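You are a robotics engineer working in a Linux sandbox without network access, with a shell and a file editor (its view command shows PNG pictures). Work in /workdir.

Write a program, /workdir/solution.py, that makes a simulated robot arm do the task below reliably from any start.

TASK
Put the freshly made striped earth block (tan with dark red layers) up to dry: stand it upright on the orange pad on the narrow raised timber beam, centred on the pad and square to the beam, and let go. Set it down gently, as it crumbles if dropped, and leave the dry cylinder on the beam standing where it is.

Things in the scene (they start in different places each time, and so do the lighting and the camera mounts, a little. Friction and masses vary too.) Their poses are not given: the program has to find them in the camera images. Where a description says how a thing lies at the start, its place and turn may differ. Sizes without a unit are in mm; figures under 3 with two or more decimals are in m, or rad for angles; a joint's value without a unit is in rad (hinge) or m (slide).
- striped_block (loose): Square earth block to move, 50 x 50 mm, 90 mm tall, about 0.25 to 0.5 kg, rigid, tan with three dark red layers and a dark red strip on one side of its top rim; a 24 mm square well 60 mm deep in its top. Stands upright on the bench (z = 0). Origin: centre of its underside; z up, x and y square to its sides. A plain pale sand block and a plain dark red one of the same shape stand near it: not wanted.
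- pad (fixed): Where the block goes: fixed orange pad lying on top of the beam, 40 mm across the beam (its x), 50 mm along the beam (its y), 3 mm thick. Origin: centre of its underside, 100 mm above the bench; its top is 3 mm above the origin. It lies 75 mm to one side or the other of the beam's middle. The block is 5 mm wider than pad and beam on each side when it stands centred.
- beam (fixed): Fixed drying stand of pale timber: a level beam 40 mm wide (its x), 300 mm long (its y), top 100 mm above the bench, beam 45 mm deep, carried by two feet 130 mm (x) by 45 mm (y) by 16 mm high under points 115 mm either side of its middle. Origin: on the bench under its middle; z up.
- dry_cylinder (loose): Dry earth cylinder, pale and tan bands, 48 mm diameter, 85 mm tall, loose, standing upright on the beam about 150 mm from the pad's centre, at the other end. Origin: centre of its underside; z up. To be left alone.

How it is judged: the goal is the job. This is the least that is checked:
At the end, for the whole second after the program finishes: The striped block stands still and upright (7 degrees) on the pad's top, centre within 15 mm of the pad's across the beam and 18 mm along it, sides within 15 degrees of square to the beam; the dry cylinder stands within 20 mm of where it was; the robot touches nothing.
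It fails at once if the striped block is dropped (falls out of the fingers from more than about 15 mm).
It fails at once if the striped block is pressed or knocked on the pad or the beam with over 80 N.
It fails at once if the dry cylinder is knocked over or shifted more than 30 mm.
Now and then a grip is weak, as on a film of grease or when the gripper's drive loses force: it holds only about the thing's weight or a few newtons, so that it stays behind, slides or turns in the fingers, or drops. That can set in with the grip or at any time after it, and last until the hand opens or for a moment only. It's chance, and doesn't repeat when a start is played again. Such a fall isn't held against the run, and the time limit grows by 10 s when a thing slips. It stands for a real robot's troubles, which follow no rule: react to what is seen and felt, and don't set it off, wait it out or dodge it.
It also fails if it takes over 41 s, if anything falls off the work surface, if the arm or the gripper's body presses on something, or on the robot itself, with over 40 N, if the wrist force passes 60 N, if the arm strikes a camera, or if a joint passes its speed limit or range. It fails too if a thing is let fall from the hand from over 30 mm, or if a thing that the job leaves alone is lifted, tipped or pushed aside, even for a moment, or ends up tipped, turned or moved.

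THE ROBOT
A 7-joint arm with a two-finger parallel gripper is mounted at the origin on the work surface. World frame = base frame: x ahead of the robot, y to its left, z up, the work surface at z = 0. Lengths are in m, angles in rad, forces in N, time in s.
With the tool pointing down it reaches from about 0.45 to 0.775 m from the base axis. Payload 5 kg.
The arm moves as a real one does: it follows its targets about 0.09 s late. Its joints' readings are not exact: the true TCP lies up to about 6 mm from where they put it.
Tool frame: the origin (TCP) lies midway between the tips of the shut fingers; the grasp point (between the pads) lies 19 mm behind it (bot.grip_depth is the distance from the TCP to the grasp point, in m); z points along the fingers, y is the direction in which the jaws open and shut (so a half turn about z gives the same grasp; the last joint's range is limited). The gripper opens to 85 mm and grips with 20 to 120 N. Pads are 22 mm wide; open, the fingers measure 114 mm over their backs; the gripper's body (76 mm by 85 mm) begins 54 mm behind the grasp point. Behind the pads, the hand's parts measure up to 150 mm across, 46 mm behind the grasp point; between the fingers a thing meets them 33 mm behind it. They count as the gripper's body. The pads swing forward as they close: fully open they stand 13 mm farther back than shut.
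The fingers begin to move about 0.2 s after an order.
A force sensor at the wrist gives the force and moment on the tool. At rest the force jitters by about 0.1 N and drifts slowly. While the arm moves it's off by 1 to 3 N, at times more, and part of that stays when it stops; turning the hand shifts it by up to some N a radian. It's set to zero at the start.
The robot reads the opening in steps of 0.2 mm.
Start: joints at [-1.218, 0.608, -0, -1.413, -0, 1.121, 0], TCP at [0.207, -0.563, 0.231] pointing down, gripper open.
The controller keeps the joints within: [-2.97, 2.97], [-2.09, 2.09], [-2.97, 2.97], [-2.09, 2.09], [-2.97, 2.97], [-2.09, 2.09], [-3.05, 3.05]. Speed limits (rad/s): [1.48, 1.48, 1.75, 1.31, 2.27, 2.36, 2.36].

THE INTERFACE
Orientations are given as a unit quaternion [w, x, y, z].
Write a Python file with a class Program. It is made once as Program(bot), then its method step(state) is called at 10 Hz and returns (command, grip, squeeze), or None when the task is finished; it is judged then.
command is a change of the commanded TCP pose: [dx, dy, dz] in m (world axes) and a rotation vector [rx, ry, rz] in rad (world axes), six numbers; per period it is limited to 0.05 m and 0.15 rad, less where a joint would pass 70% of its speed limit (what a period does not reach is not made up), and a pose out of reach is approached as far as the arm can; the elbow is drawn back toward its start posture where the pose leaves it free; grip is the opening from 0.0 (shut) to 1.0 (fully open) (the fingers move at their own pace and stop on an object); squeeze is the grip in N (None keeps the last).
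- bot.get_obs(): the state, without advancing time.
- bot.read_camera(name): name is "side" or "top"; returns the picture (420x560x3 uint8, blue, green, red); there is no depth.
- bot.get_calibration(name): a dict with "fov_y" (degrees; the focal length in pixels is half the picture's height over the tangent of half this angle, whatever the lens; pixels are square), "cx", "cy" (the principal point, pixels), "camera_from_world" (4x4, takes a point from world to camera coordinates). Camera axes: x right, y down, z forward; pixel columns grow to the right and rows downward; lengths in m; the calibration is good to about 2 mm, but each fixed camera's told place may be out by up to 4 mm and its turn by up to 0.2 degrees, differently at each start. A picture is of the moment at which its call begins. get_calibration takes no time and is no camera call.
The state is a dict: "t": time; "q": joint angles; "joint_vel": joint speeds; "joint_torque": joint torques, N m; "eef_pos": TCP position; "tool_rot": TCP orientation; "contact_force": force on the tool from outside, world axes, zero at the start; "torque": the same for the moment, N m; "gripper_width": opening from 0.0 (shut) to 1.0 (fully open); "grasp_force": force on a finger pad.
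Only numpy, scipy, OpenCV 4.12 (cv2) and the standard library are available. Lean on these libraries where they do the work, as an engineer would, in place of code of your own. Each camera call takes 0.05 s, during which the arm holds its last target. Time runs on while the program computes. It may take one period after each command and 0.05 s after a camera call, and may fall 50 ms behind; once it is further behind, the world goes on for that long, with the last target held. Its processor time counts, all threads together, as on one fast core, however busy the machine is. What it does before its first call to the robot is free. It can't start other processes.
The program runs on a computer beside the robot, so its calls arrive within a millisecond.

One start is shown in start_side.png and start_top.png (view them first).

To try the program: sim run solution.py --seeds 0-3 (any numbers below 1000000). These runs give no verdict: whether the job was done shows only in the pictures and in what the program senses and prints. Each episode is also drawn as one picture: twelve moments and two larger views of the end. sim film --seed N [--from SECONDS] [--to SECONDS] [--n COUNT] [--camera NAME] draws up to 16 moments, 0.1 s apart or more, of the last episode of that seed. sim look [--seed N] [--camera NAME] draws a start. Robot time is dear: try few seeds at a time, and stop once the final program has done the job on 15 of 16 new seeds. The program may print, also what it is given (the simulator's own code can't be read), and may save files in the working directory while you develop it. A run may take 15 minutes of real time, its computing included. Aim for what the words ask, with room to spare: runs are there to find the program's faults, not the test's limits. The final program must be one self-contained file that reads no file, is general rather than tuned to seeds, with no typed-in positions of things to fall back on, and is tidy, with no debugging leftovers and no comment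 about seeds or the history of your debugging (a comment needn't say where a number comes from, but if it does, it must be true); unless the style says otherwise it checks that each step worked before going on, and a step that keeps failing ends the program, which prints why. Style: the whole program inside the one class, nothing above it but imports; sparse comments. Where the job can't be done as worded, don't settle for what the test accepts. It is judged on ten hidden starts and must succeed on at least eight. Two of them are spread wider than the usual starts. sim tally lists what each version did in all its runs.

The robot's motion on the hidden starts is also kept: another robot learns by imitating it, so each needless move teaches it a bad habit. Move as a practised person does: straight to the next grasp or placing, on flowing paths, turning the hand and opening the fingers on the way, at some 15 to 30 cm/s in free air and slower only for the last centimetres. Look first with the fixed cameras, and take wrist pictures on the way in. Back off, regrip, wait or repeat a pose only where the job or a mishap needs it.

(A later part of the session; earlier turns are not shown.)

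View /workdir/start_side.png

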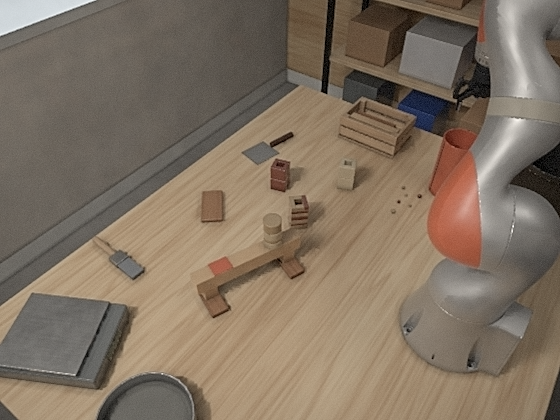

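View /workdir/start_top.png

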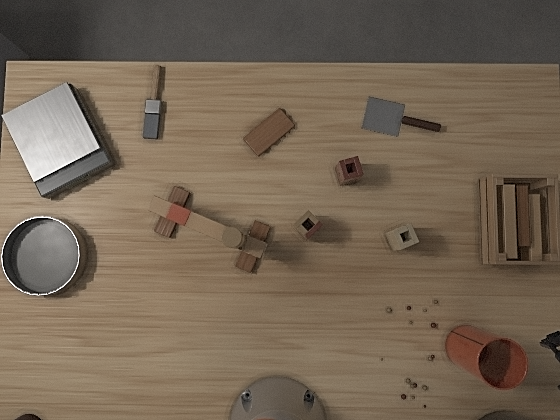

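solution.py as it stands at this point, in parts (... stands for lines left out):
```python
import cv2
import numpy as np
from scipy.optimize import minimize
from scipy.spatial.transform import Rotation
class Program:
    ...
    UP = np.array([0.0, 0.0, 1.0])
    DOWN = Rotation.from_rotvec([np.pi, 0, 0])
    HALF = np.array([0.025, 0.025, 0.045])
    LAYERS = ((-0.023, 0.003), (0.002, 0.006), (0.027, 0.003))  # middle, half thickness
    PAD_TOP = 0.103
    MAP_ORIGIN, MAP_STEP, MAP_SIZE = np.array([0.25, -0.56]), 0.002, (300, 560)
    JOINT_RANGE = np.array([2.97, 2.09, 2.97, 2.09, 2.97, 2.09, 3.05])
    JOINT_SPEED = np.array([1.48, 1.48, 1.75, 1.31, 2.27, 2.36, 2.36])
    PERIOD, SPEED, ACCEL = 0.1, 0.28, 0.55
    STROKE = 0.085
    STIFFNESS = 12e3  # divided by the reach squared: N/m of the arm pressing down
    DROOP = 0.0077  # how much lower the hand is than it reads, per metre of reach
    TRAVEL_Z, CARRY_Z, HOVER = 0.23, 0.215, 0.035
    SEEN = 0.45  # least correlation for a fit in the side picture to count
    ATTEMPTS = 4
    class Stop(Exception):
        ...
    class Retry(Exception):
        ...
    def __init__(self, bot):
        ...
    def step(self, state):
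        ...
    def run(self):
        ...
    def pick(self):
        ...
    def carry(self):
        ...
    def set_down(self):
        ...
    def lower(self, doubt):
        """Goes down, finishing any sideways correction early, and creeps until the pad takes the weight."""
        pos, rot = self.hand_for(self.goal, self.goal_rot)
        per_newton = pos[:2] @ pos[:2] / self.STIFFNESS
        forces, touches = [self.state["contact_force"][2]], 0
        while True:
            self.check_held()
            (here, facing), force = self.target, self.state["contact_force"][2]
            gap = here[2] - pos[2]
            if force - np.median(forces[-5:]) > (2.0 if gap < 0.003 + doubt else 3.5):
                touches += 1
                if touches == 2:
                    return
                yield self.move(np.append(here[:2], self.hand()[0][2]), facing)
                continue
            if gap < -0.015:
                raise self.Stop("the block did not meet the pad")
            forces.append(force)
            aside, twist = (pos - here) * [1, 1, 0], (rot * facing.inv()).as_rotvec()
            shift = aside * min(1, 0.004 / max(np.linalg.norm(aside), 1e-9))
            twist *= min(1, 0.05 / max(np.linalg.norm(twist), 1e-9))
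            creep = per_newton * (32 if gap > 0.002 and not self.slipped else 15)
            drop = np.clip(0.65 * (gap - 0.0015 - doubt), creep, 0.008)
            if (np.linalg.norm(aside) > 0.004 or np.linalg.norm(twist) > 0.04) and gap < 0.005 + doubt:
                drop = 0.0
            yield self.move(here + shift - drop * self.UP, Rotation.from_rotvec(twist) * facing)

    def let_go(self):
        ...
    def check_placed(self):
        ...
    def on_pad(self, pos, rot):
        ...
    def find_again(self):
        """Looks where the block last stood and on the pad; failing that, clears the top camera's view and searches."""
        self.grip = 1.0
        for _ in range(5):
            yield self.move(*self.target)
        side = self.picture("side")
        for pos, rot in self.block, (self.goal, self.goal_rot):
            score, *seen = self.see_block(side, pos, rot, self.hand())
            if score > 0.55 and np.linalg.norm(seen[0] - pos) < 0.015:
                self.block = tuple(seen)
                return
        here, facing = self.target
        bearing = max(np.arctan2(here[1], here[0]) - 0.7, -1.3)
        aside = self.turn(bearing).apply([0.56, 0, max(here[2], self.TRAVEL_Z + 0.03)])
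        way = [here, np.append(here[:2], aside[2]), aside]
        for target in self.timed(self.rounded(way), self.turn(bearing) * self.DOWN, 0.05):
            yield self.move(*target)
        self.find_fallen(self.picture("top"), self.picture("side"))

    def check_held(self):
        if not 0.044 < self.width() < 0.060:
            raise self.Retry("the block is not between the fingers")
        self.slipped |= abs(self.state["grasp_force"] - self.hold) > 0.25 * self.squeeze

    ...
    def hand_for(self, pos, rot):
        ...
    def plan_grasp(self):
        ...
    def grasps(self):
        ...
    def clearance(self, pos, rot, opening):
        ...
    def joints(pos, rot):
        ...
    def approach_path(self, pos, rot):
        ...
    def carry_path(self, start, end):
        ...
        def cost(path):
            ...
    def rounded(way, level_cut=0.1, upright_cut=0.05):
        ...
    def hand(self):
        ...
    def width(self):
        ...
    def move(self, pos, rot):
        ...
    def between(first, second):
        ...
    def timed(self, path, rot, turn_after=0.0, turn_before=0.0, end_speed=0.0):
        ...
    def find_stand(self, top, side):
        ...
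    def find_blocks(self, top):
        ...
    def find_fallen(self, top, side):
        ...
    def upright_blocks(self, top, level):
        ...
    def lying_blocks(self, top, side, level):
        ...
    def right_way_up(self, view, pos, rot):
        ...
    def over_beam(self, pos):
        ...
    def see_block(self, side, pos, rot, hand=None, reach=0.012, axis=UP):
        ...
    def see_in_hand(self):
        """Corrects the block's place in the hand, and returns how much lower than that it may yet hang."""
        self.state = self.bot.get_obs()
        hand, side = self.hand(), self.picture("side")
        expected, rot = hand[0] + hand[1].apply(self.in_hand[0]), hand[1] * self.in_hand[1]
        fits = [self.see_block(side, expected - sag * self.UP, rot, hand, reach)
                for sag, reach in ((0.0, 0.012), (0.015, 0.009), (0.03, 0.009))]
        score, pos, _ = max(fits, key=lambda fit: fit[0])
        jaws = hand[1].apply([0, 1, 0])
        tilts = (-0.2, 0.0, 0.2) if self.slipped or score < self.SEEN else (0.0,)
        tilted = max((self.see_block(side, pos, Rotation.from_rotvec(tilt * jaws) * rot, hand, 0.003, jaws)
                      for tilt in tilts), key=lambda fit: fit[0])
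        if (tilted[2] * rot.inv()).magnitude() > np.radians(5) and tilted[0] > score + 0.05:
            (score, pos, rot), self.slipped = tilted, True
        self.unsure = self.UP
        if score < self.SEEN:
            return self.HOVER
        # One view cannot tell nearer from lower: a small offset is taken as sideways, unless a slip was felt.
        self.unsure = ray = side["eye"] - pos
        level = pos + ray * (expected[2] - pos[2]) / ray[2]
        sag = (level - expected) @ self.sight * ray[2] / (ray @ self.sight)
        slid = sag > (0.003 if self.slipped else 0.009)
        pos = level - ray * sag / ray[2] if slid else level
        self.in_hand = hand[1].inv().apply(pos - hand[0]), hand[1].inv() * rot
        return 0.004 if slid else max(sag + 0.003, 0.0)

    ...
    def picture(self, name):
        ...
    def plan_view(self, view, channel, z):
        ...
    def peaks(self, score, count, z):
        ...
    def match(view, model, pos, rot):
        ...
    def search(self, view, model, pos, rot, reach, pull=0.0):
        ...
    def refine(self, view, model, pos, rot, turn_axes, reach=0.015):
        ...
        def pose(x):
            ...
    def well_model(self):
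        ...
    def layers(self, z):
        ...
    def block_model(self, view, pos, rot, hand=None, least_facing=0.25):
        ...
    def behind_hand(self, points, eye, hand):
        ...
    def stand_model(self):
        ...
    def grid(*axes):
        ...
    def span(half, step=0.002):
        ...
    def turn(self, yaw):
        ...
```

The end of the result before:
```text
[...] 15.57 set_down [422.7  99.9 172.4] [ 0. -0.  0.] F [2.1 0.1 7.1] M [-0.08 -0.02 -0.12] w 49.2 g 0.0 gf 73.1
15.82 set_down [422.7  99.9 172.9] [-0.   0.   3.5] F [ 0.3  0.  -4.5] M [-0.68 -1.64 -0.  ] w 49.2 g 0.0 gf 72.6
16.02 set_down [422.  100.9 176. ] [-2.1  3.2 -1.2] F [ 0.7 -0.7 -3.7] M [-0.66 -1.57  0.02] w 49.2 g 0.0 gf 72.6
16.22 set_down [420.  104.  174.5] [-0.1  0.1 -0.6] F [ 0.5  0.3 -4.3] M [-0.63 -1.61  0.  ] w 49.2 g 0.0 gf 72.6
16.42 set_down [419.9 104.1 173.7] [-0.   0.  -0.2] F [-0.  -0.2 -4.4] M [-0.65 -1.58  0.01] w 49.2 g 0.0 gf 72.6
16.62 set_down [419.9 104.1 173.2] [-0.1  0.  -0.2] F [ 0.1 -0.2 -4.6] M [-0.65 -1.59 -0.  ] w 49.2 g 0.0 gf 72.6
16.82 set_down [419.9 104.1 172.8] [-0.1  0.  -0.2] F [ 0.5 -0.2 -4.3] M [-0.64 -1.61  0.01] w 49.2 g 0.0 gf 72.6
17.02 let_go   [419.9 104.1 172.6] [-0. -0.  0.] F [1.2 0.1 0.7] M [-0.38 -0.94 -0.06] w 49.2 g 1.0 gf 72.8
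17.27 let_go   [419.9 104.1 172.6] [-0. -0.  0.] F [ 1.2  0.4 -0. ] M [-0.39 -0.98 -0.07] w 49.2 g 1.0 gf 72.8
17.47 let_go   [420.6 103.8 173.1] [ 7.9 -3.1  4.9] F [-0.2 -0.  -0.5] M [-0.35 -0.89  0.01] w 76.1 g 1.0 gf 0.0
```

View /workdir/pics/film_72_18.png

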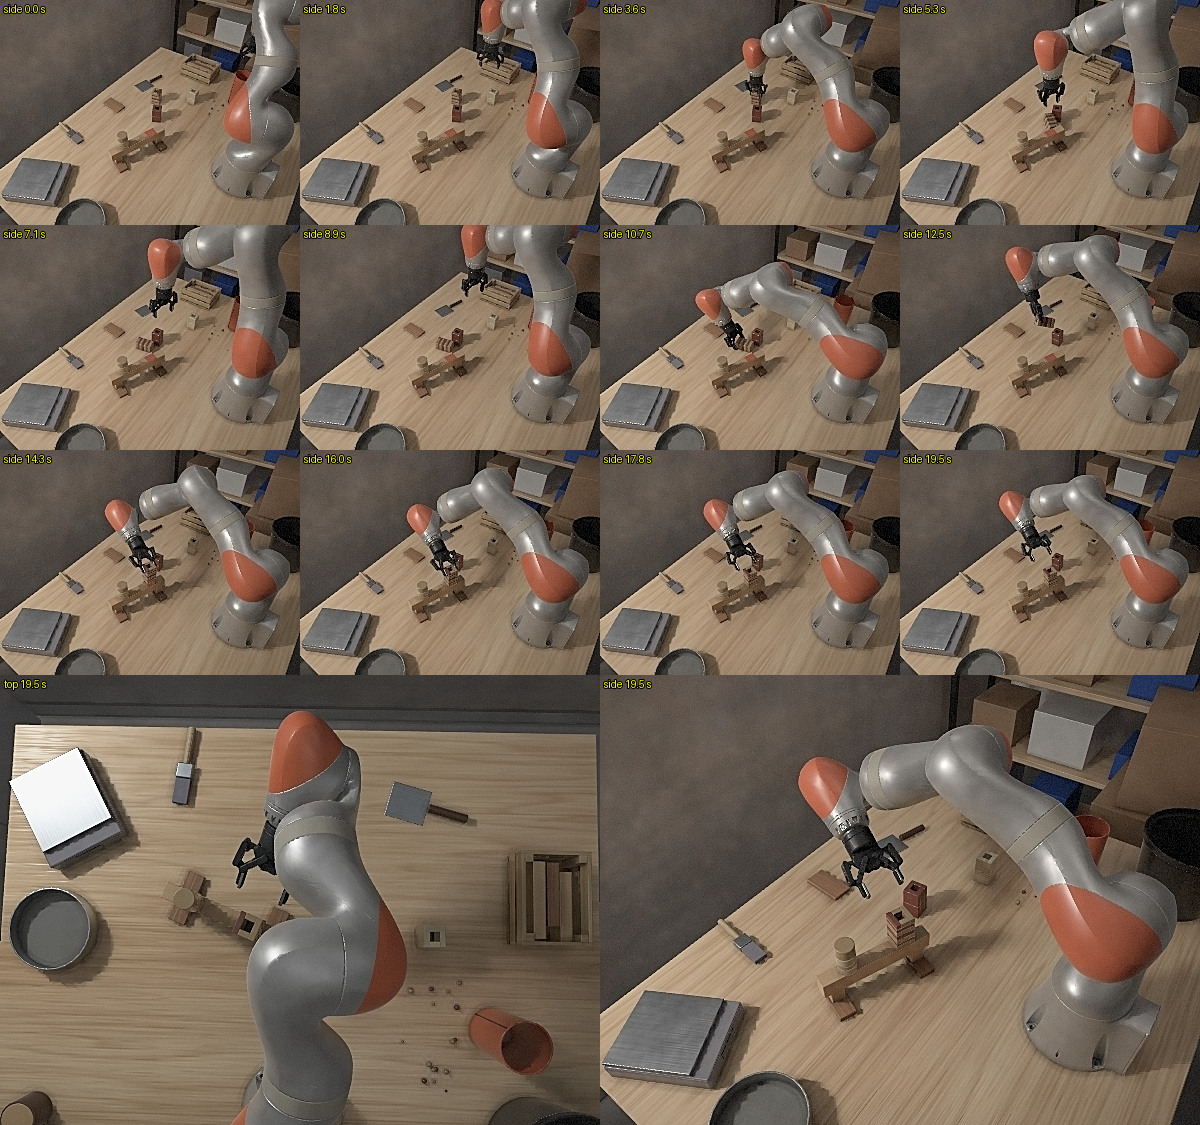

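```bash
cd /workdir; cat > ed8.py <<'E'
exec(open('ed.py').read().split('rep("0.1,')[0])
rep("> 0.25 * self.squeeze","> 3.0")
rep("        return 0.004 if slid else max(sag + 0.003, 0.0)","        margin = 0.006 if self.slipped or slid else 0.003\n        return margin if slid else max(sag + margin, 0.0)")
rep("(32 if gap > 0.002 and not self.slipped else 15)","(24 if self.slipped else 32 if gap > 0.002 else 15)")
rep("""            raise self.Retry("the block is not between the fingers")
""","""            raise self.Retry("the block is not between the fingers")
        # A slide in the fingers shows as a step in the grip force.
""")
rep("""        self.block = tuple(seen)""","""        self.block = tuple(seen)""")
open('solution.py','w').write(s)
E
python3 ed8.py; awk 'length>120{print FILENAME": "FNR}' solution.py; cat solution.py
```

```text
solution.py: 286
solution.py: 331
import cv2
import numpy as np
from scipy.optimize import minimize
from scipy.spatial.transform import Rotation


class Program:
    """Stands the striped block on the pad. A pose is (position, Rotation); a block's position is its middle."""

    UP = np.array([0.0, 0.0, 1.0])
    DOWN = Rotation.from_rotvec([np.pi, 0, 0])
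    HALF = np.array([0.025, 0.025, 0.045])
    LAYERS = ((-0.023, 0.003), (0.002, 0.006), (0.027, 0.003))  # middle, half thickness
    PAD_TOP = 0.103
    MAP_ORIGIN, MAP_STEP, MAP_SIZE = np.array([0.25, -0.56]), 0.002, (300, 560)
    JOINT_RANGE = np.array([2.97, 2.09, 2.97, 2.09, 2.97, 2.09, 3.05])
    JOINT_SPEED = np.array([1.48, 1.48, 1.75, 1.31, 2.27, 2.36, 2.36])
    PERIOD, SPEED, ACCEL = 0.1, 0.28, 0.55
    STROKE = 0.085
    STIFFNESS = 12e3  # divided by the reach squared: N/m of the arm pressing down
    DROOP = 0.0077  # how much lower the hand is than it reads, per metre of reach
    TRAVEL_Z, CARRY_Z, HOVER = 0.23, 0.215, 0.035
    SEEN = 0.45  # least correlation for a fit in the side picture to count
    ATTEMPTS = 4

    class Stop(Exception):
        """The job cannot go on."""

    class Retry(Exception):
        """The block has to be found and picked up again."""

    def __init__(self, bot):
        cv2.setNumThreads(1)
        self.bot = bot
        self.grip, self.squeeze = 1.0, None
        self.command, self.pace = np.zeros((2, 3)), np.zeros(2)
        self.job = self.run()

    def step(self, state):
        self.state = state
        try:
            return next(self.job, None)
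        except self.Stop as reason:
            print("Giving up:", reason)
            return None

    # ---- the job

    def run(self):
        self.target = self.hand()
        top, side = self.picture("top"), self.picture("side")
        self.find_stand(top, side)
        self.find_blocks(top)
        for attempt in range(1, self.ATTEMPTS + 1):
            try:
                if self.on_pad(*self.block):
                    self.goal_rot = self.block[1]
                else:
                    yield from self.pick()
                    yield from self.carry()
                    yield from self.set_down()
                yield from self.let_go()
                self.check_placed()
                return
            except self.Retry as reason:
                print("Attempt %d failed: %s." % (attempt, reason))
            if attempt < self.ATTEMPTS:
                yield from self.find_again()
        raise self.Stop("the block is not on the pad after %d attempts" % self.ATTEMPTS)

    def pick(self):
        (pos, rot), opening, self.goal_rot = self.plan_grasp()
        self.grip = opening / self.STROKE
        self.squeeze = 25.0 if self.block[1].apply(self.UP)[2] > 0.7 else 70.0
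        bias = self.state["contact_force"]
        for target in self.timed(self.approach_path(pos, rot), rot, 0.04 * (self.target[0][2] < 0.2), 0.06):
            if np.linalg.norm(self.state["contact_force"] - bias) > 15:
                yield self.move(self.hand()[0] + 0.02 * self.UP, self.target[1])
                raise self.Retry("the hand met something on the way to the block")
            if np.linalg.norm(target[0] - pos) < 0.004:
                self.grip = 0.0
            yield self.move(*target)
        closed_for = 0
        for _ in range(15):
            yield self.move(*self.target)
            closed_for += self.width() < 0.053
            if closed_for > (0 if self.state["grasp_force"] > 0.8 * self.squeeze else 2):
                break
        self.hold, self.slipped = self.state["grasp_force"], False
        self.check_held()
        if self.hold < 0.5 * self.squeeze:
            raise self.Retry("the grip is too weak to lift with")
        droop = self.DROOP * (np.hypot(*self.goal[:2]) - np.hypot(*pos[:2]))
        middle = self.block[0] - droop * self.block[1].apply(self.UP)
        pos, rot = self.hand()
        self.in_hand = rot.inv().apply(middle - pos), rot.inv() * self.block[1]

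    def carry(self):
        end, rot = self.hand_for(self.goal + self.HOVER * self.UP, self.goal_rot)
        for target in self.timed(self.carry_path(self.target[0], end), rot, 0.07, 0.02, end_speed=0.06):
            self.check_held()
            yield self.move(*target)

    def set_down(self):
        doubt = self.see_in_hand()
        for _ in range(3):
            yield from self.lower(doubt)
            hand = self.hand()
            pos = hand[0] + hand[1].apply(self.in_hand[0])
            pos += self.unsure * (self.goal[2] - pos[2]) / self.unsure[2]
            score, pos, _ = self.see_block(self.picture("side"), pos, self.goal_rot, hand, 0.006)
            if score < self.SEEN or np.linalg.norm(pos - self.goal) < 0.005:
                return
            self.in_hand, doubt = (hand[1].inv().apply(pos - hand[0]), self.in_hand[1]), 0.0
            for _ in range(2):
                yield self.move(self.target[0] + 0.002 * self.UP, self.target[1])
        raise self.Stop("the block cannot be centred on the pad")

    def lower(self, doubt):
        """Goes down, finishing any sideways correction early, and creeps until the pad takes the weight."""
        pos, rot = self.hand_for(self.goal, self.goal_rot)
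        per_newton = pos[:2] @ pos[:2] / self.STIFFNESS
        forces, touches = [self.state["contact_force"][2]], 0
        while True:
            self.check_held()
            (here, facing), force = self.target, self.state["contact_force"][2]
            gap = here[2] - pos[2]
            if force - np.median(forces[-5:]) > (2.0 if gap < 0.003 + doubt else 3.5):
                touches += 1
                if touches == 2:
                    return
                yield self.move(np.append(here[:2], self.hand()[0][2]), facing)
                continue
            if gap < -0.015:
                raise self.Stop("the block did not meet the pad")
            forces.append(force)
            aside, twist = (pos - here) * [1, 1, 0], (rot * facing.inv()).as_rotvec()
            shift = aside * min(1, 0.004 / max(np.linalg.norm(aside), 1e-9))
            twist *= min(1, 0.05 / max(np.linalg.norm(twist), 1e-9))
            creep = per_newton * (24 if self.slipped else 32 if gap > 0.002 else 15)
            drop = np.clip(0.65 * (gap - 0.0015 - doubt), creep, 0.008)
            if (np.linalg.norm(aside) > 0.004 or np.linalg.norm(twist) > 0.04) and gap < 0.005 + doubt:
                drop = 0.0
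            yield self.move(here + shift - drop * self.UP, Rotation.from_rotvec(twist) * facing)

    def let_go(self):
        self.grip = 1.0
        for _ in range(15):
            yield self.move(*self.target)
            if self.width() > 0.058:
                break
        else:
            raise self.Stop("the fingers do not open")
        pos, rot = self.target
        if np.linalg.norm(pos - self.goal) < 0.07:
            for target in self.timed(self.rounded([pos, pos - rot.apply([0, 0, 0.085])]), rot):
                yield self.move(*target)

    def check_placed(self):
        score, pos, rot = self.see_block(self.picture("side"), self.goal, self.goal_rot, self.hand())
        if score < self.SEEN or not self.on_pad(pos, rot):
            raise self.Retry("the block is not seen square and centred on the pad")
        print("Done: the block stands %.1f mm from the pad's centre." % (1000 * np.linalg.norm(pos - self.goal)))

    def on_pad(self, pos, rot):
        askew = min((self.turn(k * np.pi / 2) * self.stand_rot * rot.inv()).magnitude() for k in range(4))
        return np.linalg.norm(pos - self.goal) < 0.007 and askew < np.radians(7)

    def find_again(self):
        """Looks where the block last stood and on the pad; failing that, clears the top camera's view and searches."""
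        self.grip = 1.0
        for _ in range(5):
            yield self.move(*self.target)
        side = self.picture("side")
        for pos, rot in self.block, (self.goal, self.goal_rot):
            score, *seen = self.see_block(side, pos, rot, self.hand())
            if score > 0.55 and np.linalg.norm(seen[0] - pos) < 0.015:
                self.block = tuple(seen)
                return
        here, facing = self.target
        bearing = max(np.arctan2(here[1], here[0]) - 0.7, -1.3)
        aside = self.turn(bearing).apply([0.56, 0, max(here[2], self.TRAVEL_Z + 0.03)])
        way = [here, np.append(here[:2], aside[2]), aside]
        for target in self.timed(self.rounded(way), self.turn(bearing) * self.DOWN, 0.05):
            yield self.move(*target)
        self.find_fallen(self.picture("top"), self.picture("side"))

    def check_held(self):
        if not 0.044 < self.width() < 0.060:
            raise self.Retry("the block is not between the fingers")
        # A slide in the fingers shows as a step in the grip force.
        self.slipped |= abs(self.state["grasp_force"] - self.hold) > 3.0

    # ---- planning

    def hand_for(self, pos, rot):
        hand_rot = rot * self.in_hand[1].inv()
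        return pos - hand_rot.apply(self.in_hand[0]), hand_rot

    def plan_grasp(self):
        """Chooses grasp, opening and final turn together, for clearance, a clear side view and little turning."""
        (centre, block_rot), now, options = self.block, self.joints(*self.target), []
        for pos, rot, awkwardness in self.grasps():
            room, opening = max((min(self.clearance(pos, rot, w), w / 2 - self.HALF[0]), w)
                                for w in (0.085, 0.079, 0.073, 0.067))
            at_grasp = self.joints(pos, rot)
            for k in range(4):
                goal_rot = self.turn(k * np.pi / 2) * self.stand_rot
                change = goal_rot * block_rot.inv()
                end = self.goal + change.apply(pos - centre), change * rot
                at_end = self.joints(*end)
                joint_room = (self.JOINT_RANGE - np.abs([at_grasp, at_end])).min()
                least = min(room, self.clearance(*end, self.STROKE), 0.015) if joint_room > 0.01 else 0.0
                if least > 0:
                    turning = (rot * self.target[1].inv()).magnitude() + change.magnitude()
                    turning += 0.5 * (np.abs(at_grasp - now) + np.abs(at_end - at_grasp))[4:].sum()
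                    hiding = max(end[1].inv().apply(self.sight)[1] ** 2 - 0.55, 0)
                    cost = turning + awkwardness + 15 * hiding - 600 * least + 200 * max(0.05 - joint_room, 0)
                    options.append((cost, (pos, rot), opening, goal_rot))
        if not options:
            raise self.Stop("the block is where the hand cannot take it")
        return min(options, key=lambda option: option[0])[1:]

    def grasps(self):
        """Grasps near the block's top end; the hand leans for a lying block or at the edge of its reach."""
        centre, rot = self.block
        axis = rot.apply(self.UP)
        if axis[2] > 0.7:
            for k in range(4):
                for lean in 0.0, -0.2, 0.2:
                    hand = rot * Rotation.from_euler("ZY", [k * np.pi / 2, lean]) * self.DOWN
                    point = centre + (0.024 + 0.02 * abs(lean)) * self.UP
                    yield point + hand.apply([0, 0, self.bot.grip_depth]), hand, 20 * abs(lean)
        else:
            for lean in np.radians([15, 30, 45, 60]):
                z = -np.cos(lean) * self.UP - np.sin(lean) * axis
                for y in np.cross(self.UP, axis), np.cross(axis, self.UP):
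                    hand = Rotation.from_matrix(np.column_stack([np.cross(y, z), y, z]))
                    yield centre + 0.028 * axis + 0.005 * self.UP + self.bot.grip_depth * z, hand, 0.0

    def clearance(self, pos, rot, opening):
        """Least distance from the hand's outline to the bench, the stand, the cylinder and the other blocks."""
        back = opening / 2 + 0.0145
        sections = [(0.011, back, 0.010), (0.013, back, 0.030), (0.016, back + 0.008, 0.048), (0.020, 0.075, 0.065),
                    (0.038, 0.043, 0.073), (0.045, 0.045, 0.14), (0.065, 0.065, 0.19), (0.07, 0.07, 0.30)]
        points = pos + rot.apply(np.vstack([self.grid([-x, 0, x], [-y, y], [-z]) for x, y, z in sections]))
        least = points[:, 2].min() + 0.005
        for centre, turn, half in self.stand_boxes + [(*block, self.HALF) for block in self.others]:
            beyond = np.abs(turn.inv().apply(points - centre)) - half
            least = min(least, (np.linalg.norm(np.maximum(beyond, 0), axis=1) + np.minimum(beyond.max(1), 0)).min())
        return least

    @staticmethod
    def joints(pos, rot):
        """Elbow-up joint angles for one pose or many; infinite where out of reach."""
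        shoulder, upper, fore, tool = 0.36, 0.42, 0.40, 0.30
        x, y, z = (pos - rot.apply([0, 0, tool]) - [0, 0, shoulder]).T
        cosine = (x * x + y * y + z * z - upper ** 2 - fore ** 2) / (2 * upper * fore)
        bend, base = np.arccos(np.clip(cosine, -1, 0.99)), np.arctan2(y, x)
        lean = np.arctan2(np.hypot(x, y), z) - np.arctan2(fore * np.sin(bend), upper + fore * np.cos(bend))
        forearm = Rotation.from_euler("ZY", np.stack([base, lean + bend], -1))
        wrist = (forearm.inv() * rot * Rotation.from_rotvec([0, 0, np.pi])).as_euler("ZYZ").T
        return np.stack([base, lean, 0 * base, np.where(cosine < 0.97, -bend, -9.0), *wrist], -1)

    def approach_path(self, pos, rot):
        here, facing = self.target
        aside, turning = np.linalg.norm((pos - here)[:2]), (rot * facing.inv()).magnitude()
        if aside < 0.012 and turning < 0.2:
            return self.rounded([here, pos])
        height = max(here[2], pos[2] + 0.08, self.TRAVEL_Z if aside > 0.05 else 0.0)
        return self.rounded([here, np.append(here[:2], height), np.append(pos[:2], height), pos], 0.16, 0.09)

    def carry_path(self, start, end):
        """The shortest arc over the blocks and the beam that passes beside the cylinder, never above it."""
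        height = self.CARRY_Z + end[2] - self.goal[2] - self.HOVER
        first, last = np.append(start[:2], height), np.append(end[:2], height)
        if np.linalg.norm(last - first) < 0.04:
            return self.rounded([start, np.append(start[:2], end[2] + 0.005), np.append(end[:2], end[2] + 0.005), end])
        across = np.cross(self.UP, last - first) / np.linalg.norm(last - first)
        routes = [[]] + [[np.append(self.cylinder[:2], height) + across * d * side]
                         for d in (0.11, 0.13, 0.15, 0.18) for side in (1, -1)]

        def cost(path):
            gap = np.linalg.norm(path[:, :2] - self.cylinder[:2], axis=1)
            radius = np.linalg.norm(path[:, :2], axis=1)
            faults = [min(0.10, gap[0]) - gap.min(), min(0.43, radius[0], radius[-1]) - radius.min(), radius.max() - 0.76]
            return np.linalg.norm(np.diff(path, axis=0), axis=1).sum() + 30 * np.maximum(faults, 0).sum()

        return min((self.rounded([start, first, *via, last, end], 0.12, 0.085) for via in routes), key=cost)

    @staticmethod
    def rounded(way, level_cut=0.1, upright_cut=0.05):
< truncated lines 295-344 >
...(bend / (2 * self.ACCEL))), 1 / self.SPEED)
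        speed[0], speed[-1] = 0.0, end_speed
        speed = np.sqrt((speed ** 2 + 2 * self.ACCEL * np.abs(arc[:, None] - arc)).min(1))
        times = np.r_[0, np.cumsum(2 * ds / (speed[1:] + speed[:-1]))]
        for t in np.linspace(0, times[-1], int(np.ceil(times[-1] / self.PERIOD)) + 1)[1:]:
            pos = np.array([np.interp(t, times, c) for c in path.T])
            yield pos, Rotation.from_rotvec(np.interp(t, times, share) * twist) * first_rot

    # ---- finding things

    def find_stand(self, top, side):
        model, plan, fits = self.stand_model(), self.plan_view(top, "red", self.PAD_TOP), []
        rots = list(self.turn(np.radians(np.arange(0, 360, 5))[:, None]))
        for pos in self.peaks(cv2.blur(plan, (21, 21)) - cv2.blur(plan, (45, 45)), 4, self.PAD_TOP):
            fits.append(max(((self.match(top, model, pos, rot), pos, rot) for rot in rots), key=lambda fit: fit[0]))
        score, pad, rot = self.refine(top, model, *max(fits, key=lambda fit: fit[0])[1:], self.UP)
        if score < 0.6:
            raise self.Stop("the pad and its stand are not in sight")
        middle = pad - 0.0015 * self.UP
        score, seen, _ = self.refine(side, model[:1], self.search(side, model[:1], middle, rot, 0.018), rot, [])
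        if score < 0.6:
            raise self.Stop("the side camera does not see the pad")
        # The cameras disagree a little; the working frame lies between them, nearer the top camera's.
        self.top_shift, self.side_shift = -0.3 * (seen - middle), 0.7 * (seen - middle)
        foot = (pad - self.top_shift) * [1, 1, 0]
        self.goal, self.stand_rot = foot + (self.PAD_TOP + self.HALF[2]) * self.UP, rot
        self.sight = (side["eye"] - pad) * [1, 1, 0] / np.linalg.norm((side["eye"] - pad)[:2])
        self.cylinder = foot + rot.apply([0, 0.15, 0.1425])
        self.stand_boxes = [(foot + rot.apply([0, 0.075, 0.05]), rot, [0.02, 0.15, 0.05]),
                            (self.cylinder, rot, [0.026, 0.034, 0.0425])]
        self.stand_boxes += [(foot + rot.apply([0, y, 0.008]), rot, [0.065, 0.0225, 0.008]) for y in (-0.04, 0.19)]

    def find_blocks(self, top):
        found = sorted(self.upright_blocks(top, 0.0), key=lambda fit: fit[0])
        if not found or found[-1][0] < 0.7:
            raise self.Stop("the striped block is not in sight")
        *self.others, self.block = [(pos, rot) for _, pos, rot in found]

    def find_fallen(self, top, side):
        fits = [(score + self.see_block(side, pos, rot, reach=0.006)[0], pos, rot) for level in (0.0, self.PAD_TOP)
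                for score, pos, rot in [*self.upright_blocks(top, level), *self.lying_blocks(top, side, level)]
                if score > 0.55]
        if not fits or max(fit[0] for fit in fits) < 0.95:
            raise self.Stop("the block has fallen and is not seen standing or lying flat")
        self.block = max(fits, key=lambda fit: fit[0])[1:]

    def upright_blocks(self, top, level):
        """(likeness to the striped block, position, rotation) of each block with its well up at this level."""
        well, plan = self.well_model(), self.plan_view(top, "dark", level + 2 * self.HALF[2])
        ring = cv2.circle(np.zeros((21, 21), np.uint8), (10, 10), 10, 1)
        darker_than_rim = cv2.blur(plan, (9, 9)) - cv2.dilate(cv2.blur(plan, (3, 3)), ring)
        for pos in self.peaks(darker_than_rim, 6, level + self.HALF[2]):
            if self.over_beam(pos) != (level > 0):
                continue
            rot = max(self.turn(np.radians(np.arange(0, 90, 10))[:, None]), key=lambda r: self.match(top, well, pos, r))
            score, pos, rot = self.refine(top, well, pos, rot, self.UP)
            rim = self.block_model(top, pos, rot, least_facing=0.6)
            rot = max((self.turn(k * np.pi / 2) * rot for k in range(4)), key=lambda r: self.match(top, rim, pos, r))
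            if score > 0.5 and self.match(top, rim, pos, rot) > 0.5:
                _, pos, rot = self.refine(top, well + rim, pos, rot, self.UP)
            likeness = self.match(top, rim, pos, rot)
            if score > (0.5 if likeness > 0.8 else 0.7):
                yield likeness, pos - self.top_shift, rot

    def lying_blocks(self, top, side, level):
        plan, angles = self.plan_view(top, "red", level + 2 * self.HALF[0]), np.arange(0, 180, 12)
        along = self.span(0.05, self.MAP_STEP)
        stripes = np.outer(np.abs(along) < self.HALF[0], self.layers(along)).astype(np.float32)
        centre = len(along) // 2
        plan = cv2.copyMakeBorder(plan, *[centre] * 4, cv2.BORDER_REPLICATE)
        scores = np.array([cv2.matchTemplate(plan, cv2.warpAffine(
            stripes, cv2.getRotationMatrix2D((centre, centre), -float(a), 1), stripes.shape), cv2.TM_CCOEFF_NORMED)
            for a in angles])
        for pos in self.peaks(scores.max(0), 2, level + self.HALF[0]):
            if self.over_beam(pos) != (level > 0):
                continue
            col, row = np.round((pos[:2] - self.MAP_ORIGIN) / self.MAP_STEP).astype(int)
            rot = Rotation.from_euler("yz", [90, angles[scores[:, row, col].argmax()]], degrees=True)
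            score, pos, rot = self.refine(top, self.block_model(top, pos, rot, least_facing=0.6), pos, rot, self.UP)
            pos = pos - self.top_shift
            _, seen, _ = self.see_block(side, pos, rot, reach=0.006)
            views = (top, pos + self.top_shift), (side, seen + self.side_shift)
            rots = [rot * Rotation.from_euler("zx", [roll, flip], degrees=True)
                    for roll in (0, 90, 180, 270) for flip in (0, 180)]
            yield score, pos, max(rots, key=lambda r: sum(self.right_way_up(view, p, r) for view, p in views))

    def right_way_up(self, view, pos, rot):
        """Evidence that the rim strip and the well are where rot puts them, and no well at the other end."""
        score = self.match(view, self.block_model(view, pos, rot), pos, rot)
        eye = rot.inv().apply(view["eye"] - pos)
        facing = eye[2] / np.linalg.norm(eye)
        end = rot if facing > 0 else rot * self.DOWN
        return score + facing * (self.match(view, self.well_model(), pos, end) - 0.35)

    def over_beam(self, pos):
        centre, rot, half = self.stand_boxes[0]
        return np.all(np.abs(rot.inv().apply(pos - centre))[:2] < np.add(half[:2], 0.018))

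    def see_block(self, side, pos, rot, hand=None, reach=0.012, axis=UP):
        """(score, position, rotation) of the block near a pose and at its height, from the side picture."""
        pos = pos + self.side_shift
        model = self.block_model(side, pos, rot, hand and (hand[0] + self.side_shift, hand[1]))
        # The layers also match one step up or down, so the fit is kept near the expected place.
        score, pos, rot = self.refine(side, model, self.search(side, model, pos, rot, reach, 600.0), rot, axis, 0.006)
        return score, pos - self.side_shift, rot

    def see_in_hand(self):
        """Corrects the block's place in the hand, and returns how much lower than that it may yet hang."""
        self.state = self.bot.get_obs()
        hand, side = self.hand(), self.picture("side")
        expected, rot = hand[0] + hand[1].apply(self.in_hand[0]), hand[1] * self.in_hand[1]
        fits = [self.see_block(side, expected - sag * self.UP, rot, hand, reach)
                for sag, reach in ((0.0, 0.012), (0.015, 0.009), (0.03, 0.009))]
        score, pos, _ = max(fits, key=lambda fit: fit[0])
        jaws = hand[1].apply([0, 1, 0])
        tilts = (-0.2, 0.0, 0.2) if self.slipped or score < self.SEEN else (0.0,)
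        tilted = max((self.see_block(side, pos, Rotation.from_rotvec(tilt * jaws) * rot, hand, 0.003, jaws)
                      for tilt in tilts), key=lambda fit: fit[0])
        if (tilted[2] * rot.inv()).magnitude() > np.radians(5) and tilted[0] > score + 0.05:
            (score, pos, rot), self.slipped = tilted, True
        self.unsure = self.UP
        if score < self.SEEN:
            return self.HOVER
        # One view cannot tell nearer from lower: a small offset is taken as sideways, unless a slip was felt.
        self.unsure = ray = side["eye"] - pos
        level = pos + ray * (expected[2] - pos[2]) / ray[2]
        sag = (level - expected) @ self.sight * ray[2] / (ray @ self.sight)
        slid = sag > (0.003 if self.slipped else 0.009)
        pos = level - ray * sag / ray[2] if slid else level
        self.in_hand = hand[1].inv().apply(pos - hand[0]), hand[1].inv() * rot
        margin = 0.006 if self.slipped or slid else 0.003
        return margin if slid else max(sag + margin, 0.0)

    # ---- pictures and models; a model is a list of (channel, points, expected values, weight)

    def picture(self, name):
        calibration = self.bot.get_calibration(name)
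        image = np.log(self.bot.read_camera(name).astype(np.float32) + 10)
        f = image.shape[0] / 2 / np.tan(np.radians(calibration["fov_y"]) / 2)
        lens = np.array([[f, 0, calibration["cx"]], [0, f, calibration["cy"]], [0, 0, 1]])
        pose = np.asarray(calibration["camera_from_world"])
        return {"matrix": lens @ pose[:3], "eye": np.linalg.inv(pose)[:3, 3], "dark": -image[..., 2],
                "red": cv2.GaussianBlur(image[..., 2] - image[..., 1], (0, 0), 0.6)}

    def plan_view(self, view, channel, z):
        (x, y), d = self.MAP_ORIGIN, self.MAP_STEP
        warp = view["matrix"] @ np.array([[d, 0, x], [0, d, y], [0, 0, z], [0, 0, 1]])
        return cv2.warpPerspective(view[channel], warp, self.MAP_SIZE, flags=cv2.INTER_LINEAR | cv2.WARP_INVERSE_MAP,
                                   borderMode=cv2.BORDER_REPLICATE)

    def peaks(self, score, count, z):
        rows, cols = np.nonzero(score == cv2.dilate(score, np.ones((21, 21), np.uint8)))
        best = np.argsort(-score[rows, cols])[:count]
        return [np.append(self.MAP_ORIGIN + self.MAP_STEP * np.array([cols[i], rows[i]]), z) for i in best]

    @staticmethod
    def match(view, model, pos, rot):
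        matrix = view["matrix"] @ np.vstack([np.column_stack([rot.as_matrix(), pos]), [0, 0, 0, 1]])
        total = 0.0
        for channel, points, expected, weight in model:
            pixels = cv2.perspectiveTransform(points[None], matrix).astype(np.float32)
            seen = cv2.remap(view[channel], pixels, None, cv2.INTER_LINEAR, borderMode=cv2.BORDER_REPLICATE)[0]
            seen, expected = seen - seen.mean(), expected - expected.mean()
            total += weight * (seen @ expected) / np.sqrt((seen @ seen) * (expected @ expected) + 1e-12)
        return total / max(sum(part[3] for part in model), 0.15)

    def search(self, view, model, pos, rot, reach, pull=0.0):
        """The best place on a grid; pull favours near ones."""
        shifts = self.grid(self.span(reach, 0.003), self.span(reach, 0.003), [0])
        return pos + max(shifts, key=lambda d: self.match(view, model, pos + d, rot) - pull * d @ d)

    def refine(self, view, model, pos, rot, turn_axes, reach=0.015):
        """Best (score, position, rotation) at the same height, turning only about the given axes."""
        def pose(x):
            return pos + [x[0] * 0.001, x[1] * 0.001, 0], Rotation.from_rotvec(0.02 * x[2:] @ turn_axes) * rot

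        turn_axes = np.reshape(turn_axes, (-1, 3))
        n = 2 + len(turn_axes)
        fit = minimize(lambda x: -self.match(view, model, *pose(x)), np.zeros(n), method="Nelder-Mead",
                       bounds=[(-1000 * reach, 1000 * reach)] * 2 + [(-15, 15)] * (n - 2),
                       options={"initial_simplex": np.vstack([np.zeros(n), 2.5 * np.eye(n)]),
                                "xatol": 0.25, "fatol": 0.002, "maxfev": 150})
        return (-fit.fun, *pose(fit.x))

    def well_model(self):
        points = self.grid(self.span(0.021), self.span(0.021), [self.HALF[2]])
        return [("dark", points, 1.0 * (np.abs(points[:, :2]).max(1) < 0.012), 1.0)]

    def layers(self, z):
        return sum(np.clip((half - np.abs(z - middle)) / 0.002 + 0.5, 0, 1) for middle, half in self.LAYERS)

    def block_model(self, view, pos, rot, hand=None, least_facing=0.25):
        """The red layers and rim strip on each face in view, with a border of background round the outline."""
        eye = rot.inv().apply(view["eye"] - pos)
        facing = (np.abs(eye) - self.HALF) / np.linalg.norm(eye)
        model = []
        for k in np.nonzero(facing > least_facing)[0]:
            axes = [self.span(half + 0.005) for half in self.HALF]
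            axes[k] = [np.sign(eye[k]) * self.HALF[k]]
            points = self.grid(*axes)
            x, y, z = points.T
            beyond = np.abs(points) - self.HALF
            beyond[:, k] = -1
            cover = np.clip(0.5 - beyond.max(1) / 0.002, 0, 1)
            red = self.layers(z) + np.clip(np.minimum(x - 0.012, z - 0.039) / 0.002 + 0.5, 0, 1)
            keep = ~((beyond > -0.001) & (points * eye > 0) & (facing > 0)).any(1)
            keep &= (np.maximum(np.abs(x), np.abs(y)) > 0.0125) & (z > -0.04)
            if hand:
                keep &= ~self.behind_hand(pos + rot.apply(points), view["eye"], hand)
            if red[keep] @ cover[keep] < 25:
                continue
            weight, inner = facing[k] ** 2 * keep.sum() / 450, keep & (cover > 0.9)
            model.append(("red", points[keep], (cover * (red + (0.3 if k < 2 else 0.0)))[keep], weight))
            if k < 2:
                model.append(("dark", points[inner], red[inner], weight / 3))
        return model

    def behind_hand(self, points, eye, hand):
        points, eye = hand[1].inv().apply(points - hand[0]), hand[1].inv().apply(eye - hand[0])
        rays = points[:, None] + np.arange(0, 0.1, 0.01)[:, None] * eye / np.linalg.norm(eye)
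        x, y, depth = np.abs(rays[..., 0]), np.abs(rays[..., 1]), -rays[..., 2]
        fingers = (x < 0.018) & (y > 0.02) & (y < 0.05 + 0.5 * depth) & (depth > 0)
        return (fingers | ((x < 0.04) & (y < 0.075) & (depth > 0.055))).any(1)

    def stand_model(self):
        """The pad and both feet, about the pad's centre, with +y toward the cylinder."""
        pad = self.grid(self.span(0.027), self.span(0.032), [0])
        toe = self.span(0.021, 0.003)
        foot = self.grid(np.r_[toe - 0.058, toe + 0.058], self.span(0.036, 0.003), [0.016 - self.PAD_TOP])
        on_pad = np.all(np.abs(pad[:, :2]) < [0.020, 0.025], axis=1)
        on_foot = np.all(np.abs(foot[:, :2]) < [0.065, 0.0225], axis=1)
        return [("red", pad, 1.0 * on_pad, 1.0),
                ("red", np.vstack([foot + [0, -0.04, 0], foot + [0, 0.19, 0]]), 1.0 * np.tile(on_foot, 2), 1.0)]

    @staticmethod
    def grid(*axes):
        return np.stack(np.meshgrid(*axes), -1).reshape(-1, 3).astype(float)

    @staticmethod
    def span(half, step=0.002):
        return np.linspace(-half, half, int(round(2 * half / step)) + 1)

    def turn(self, yaw):
        return Rotation.from_rotvec(yaw * self.UP)
```

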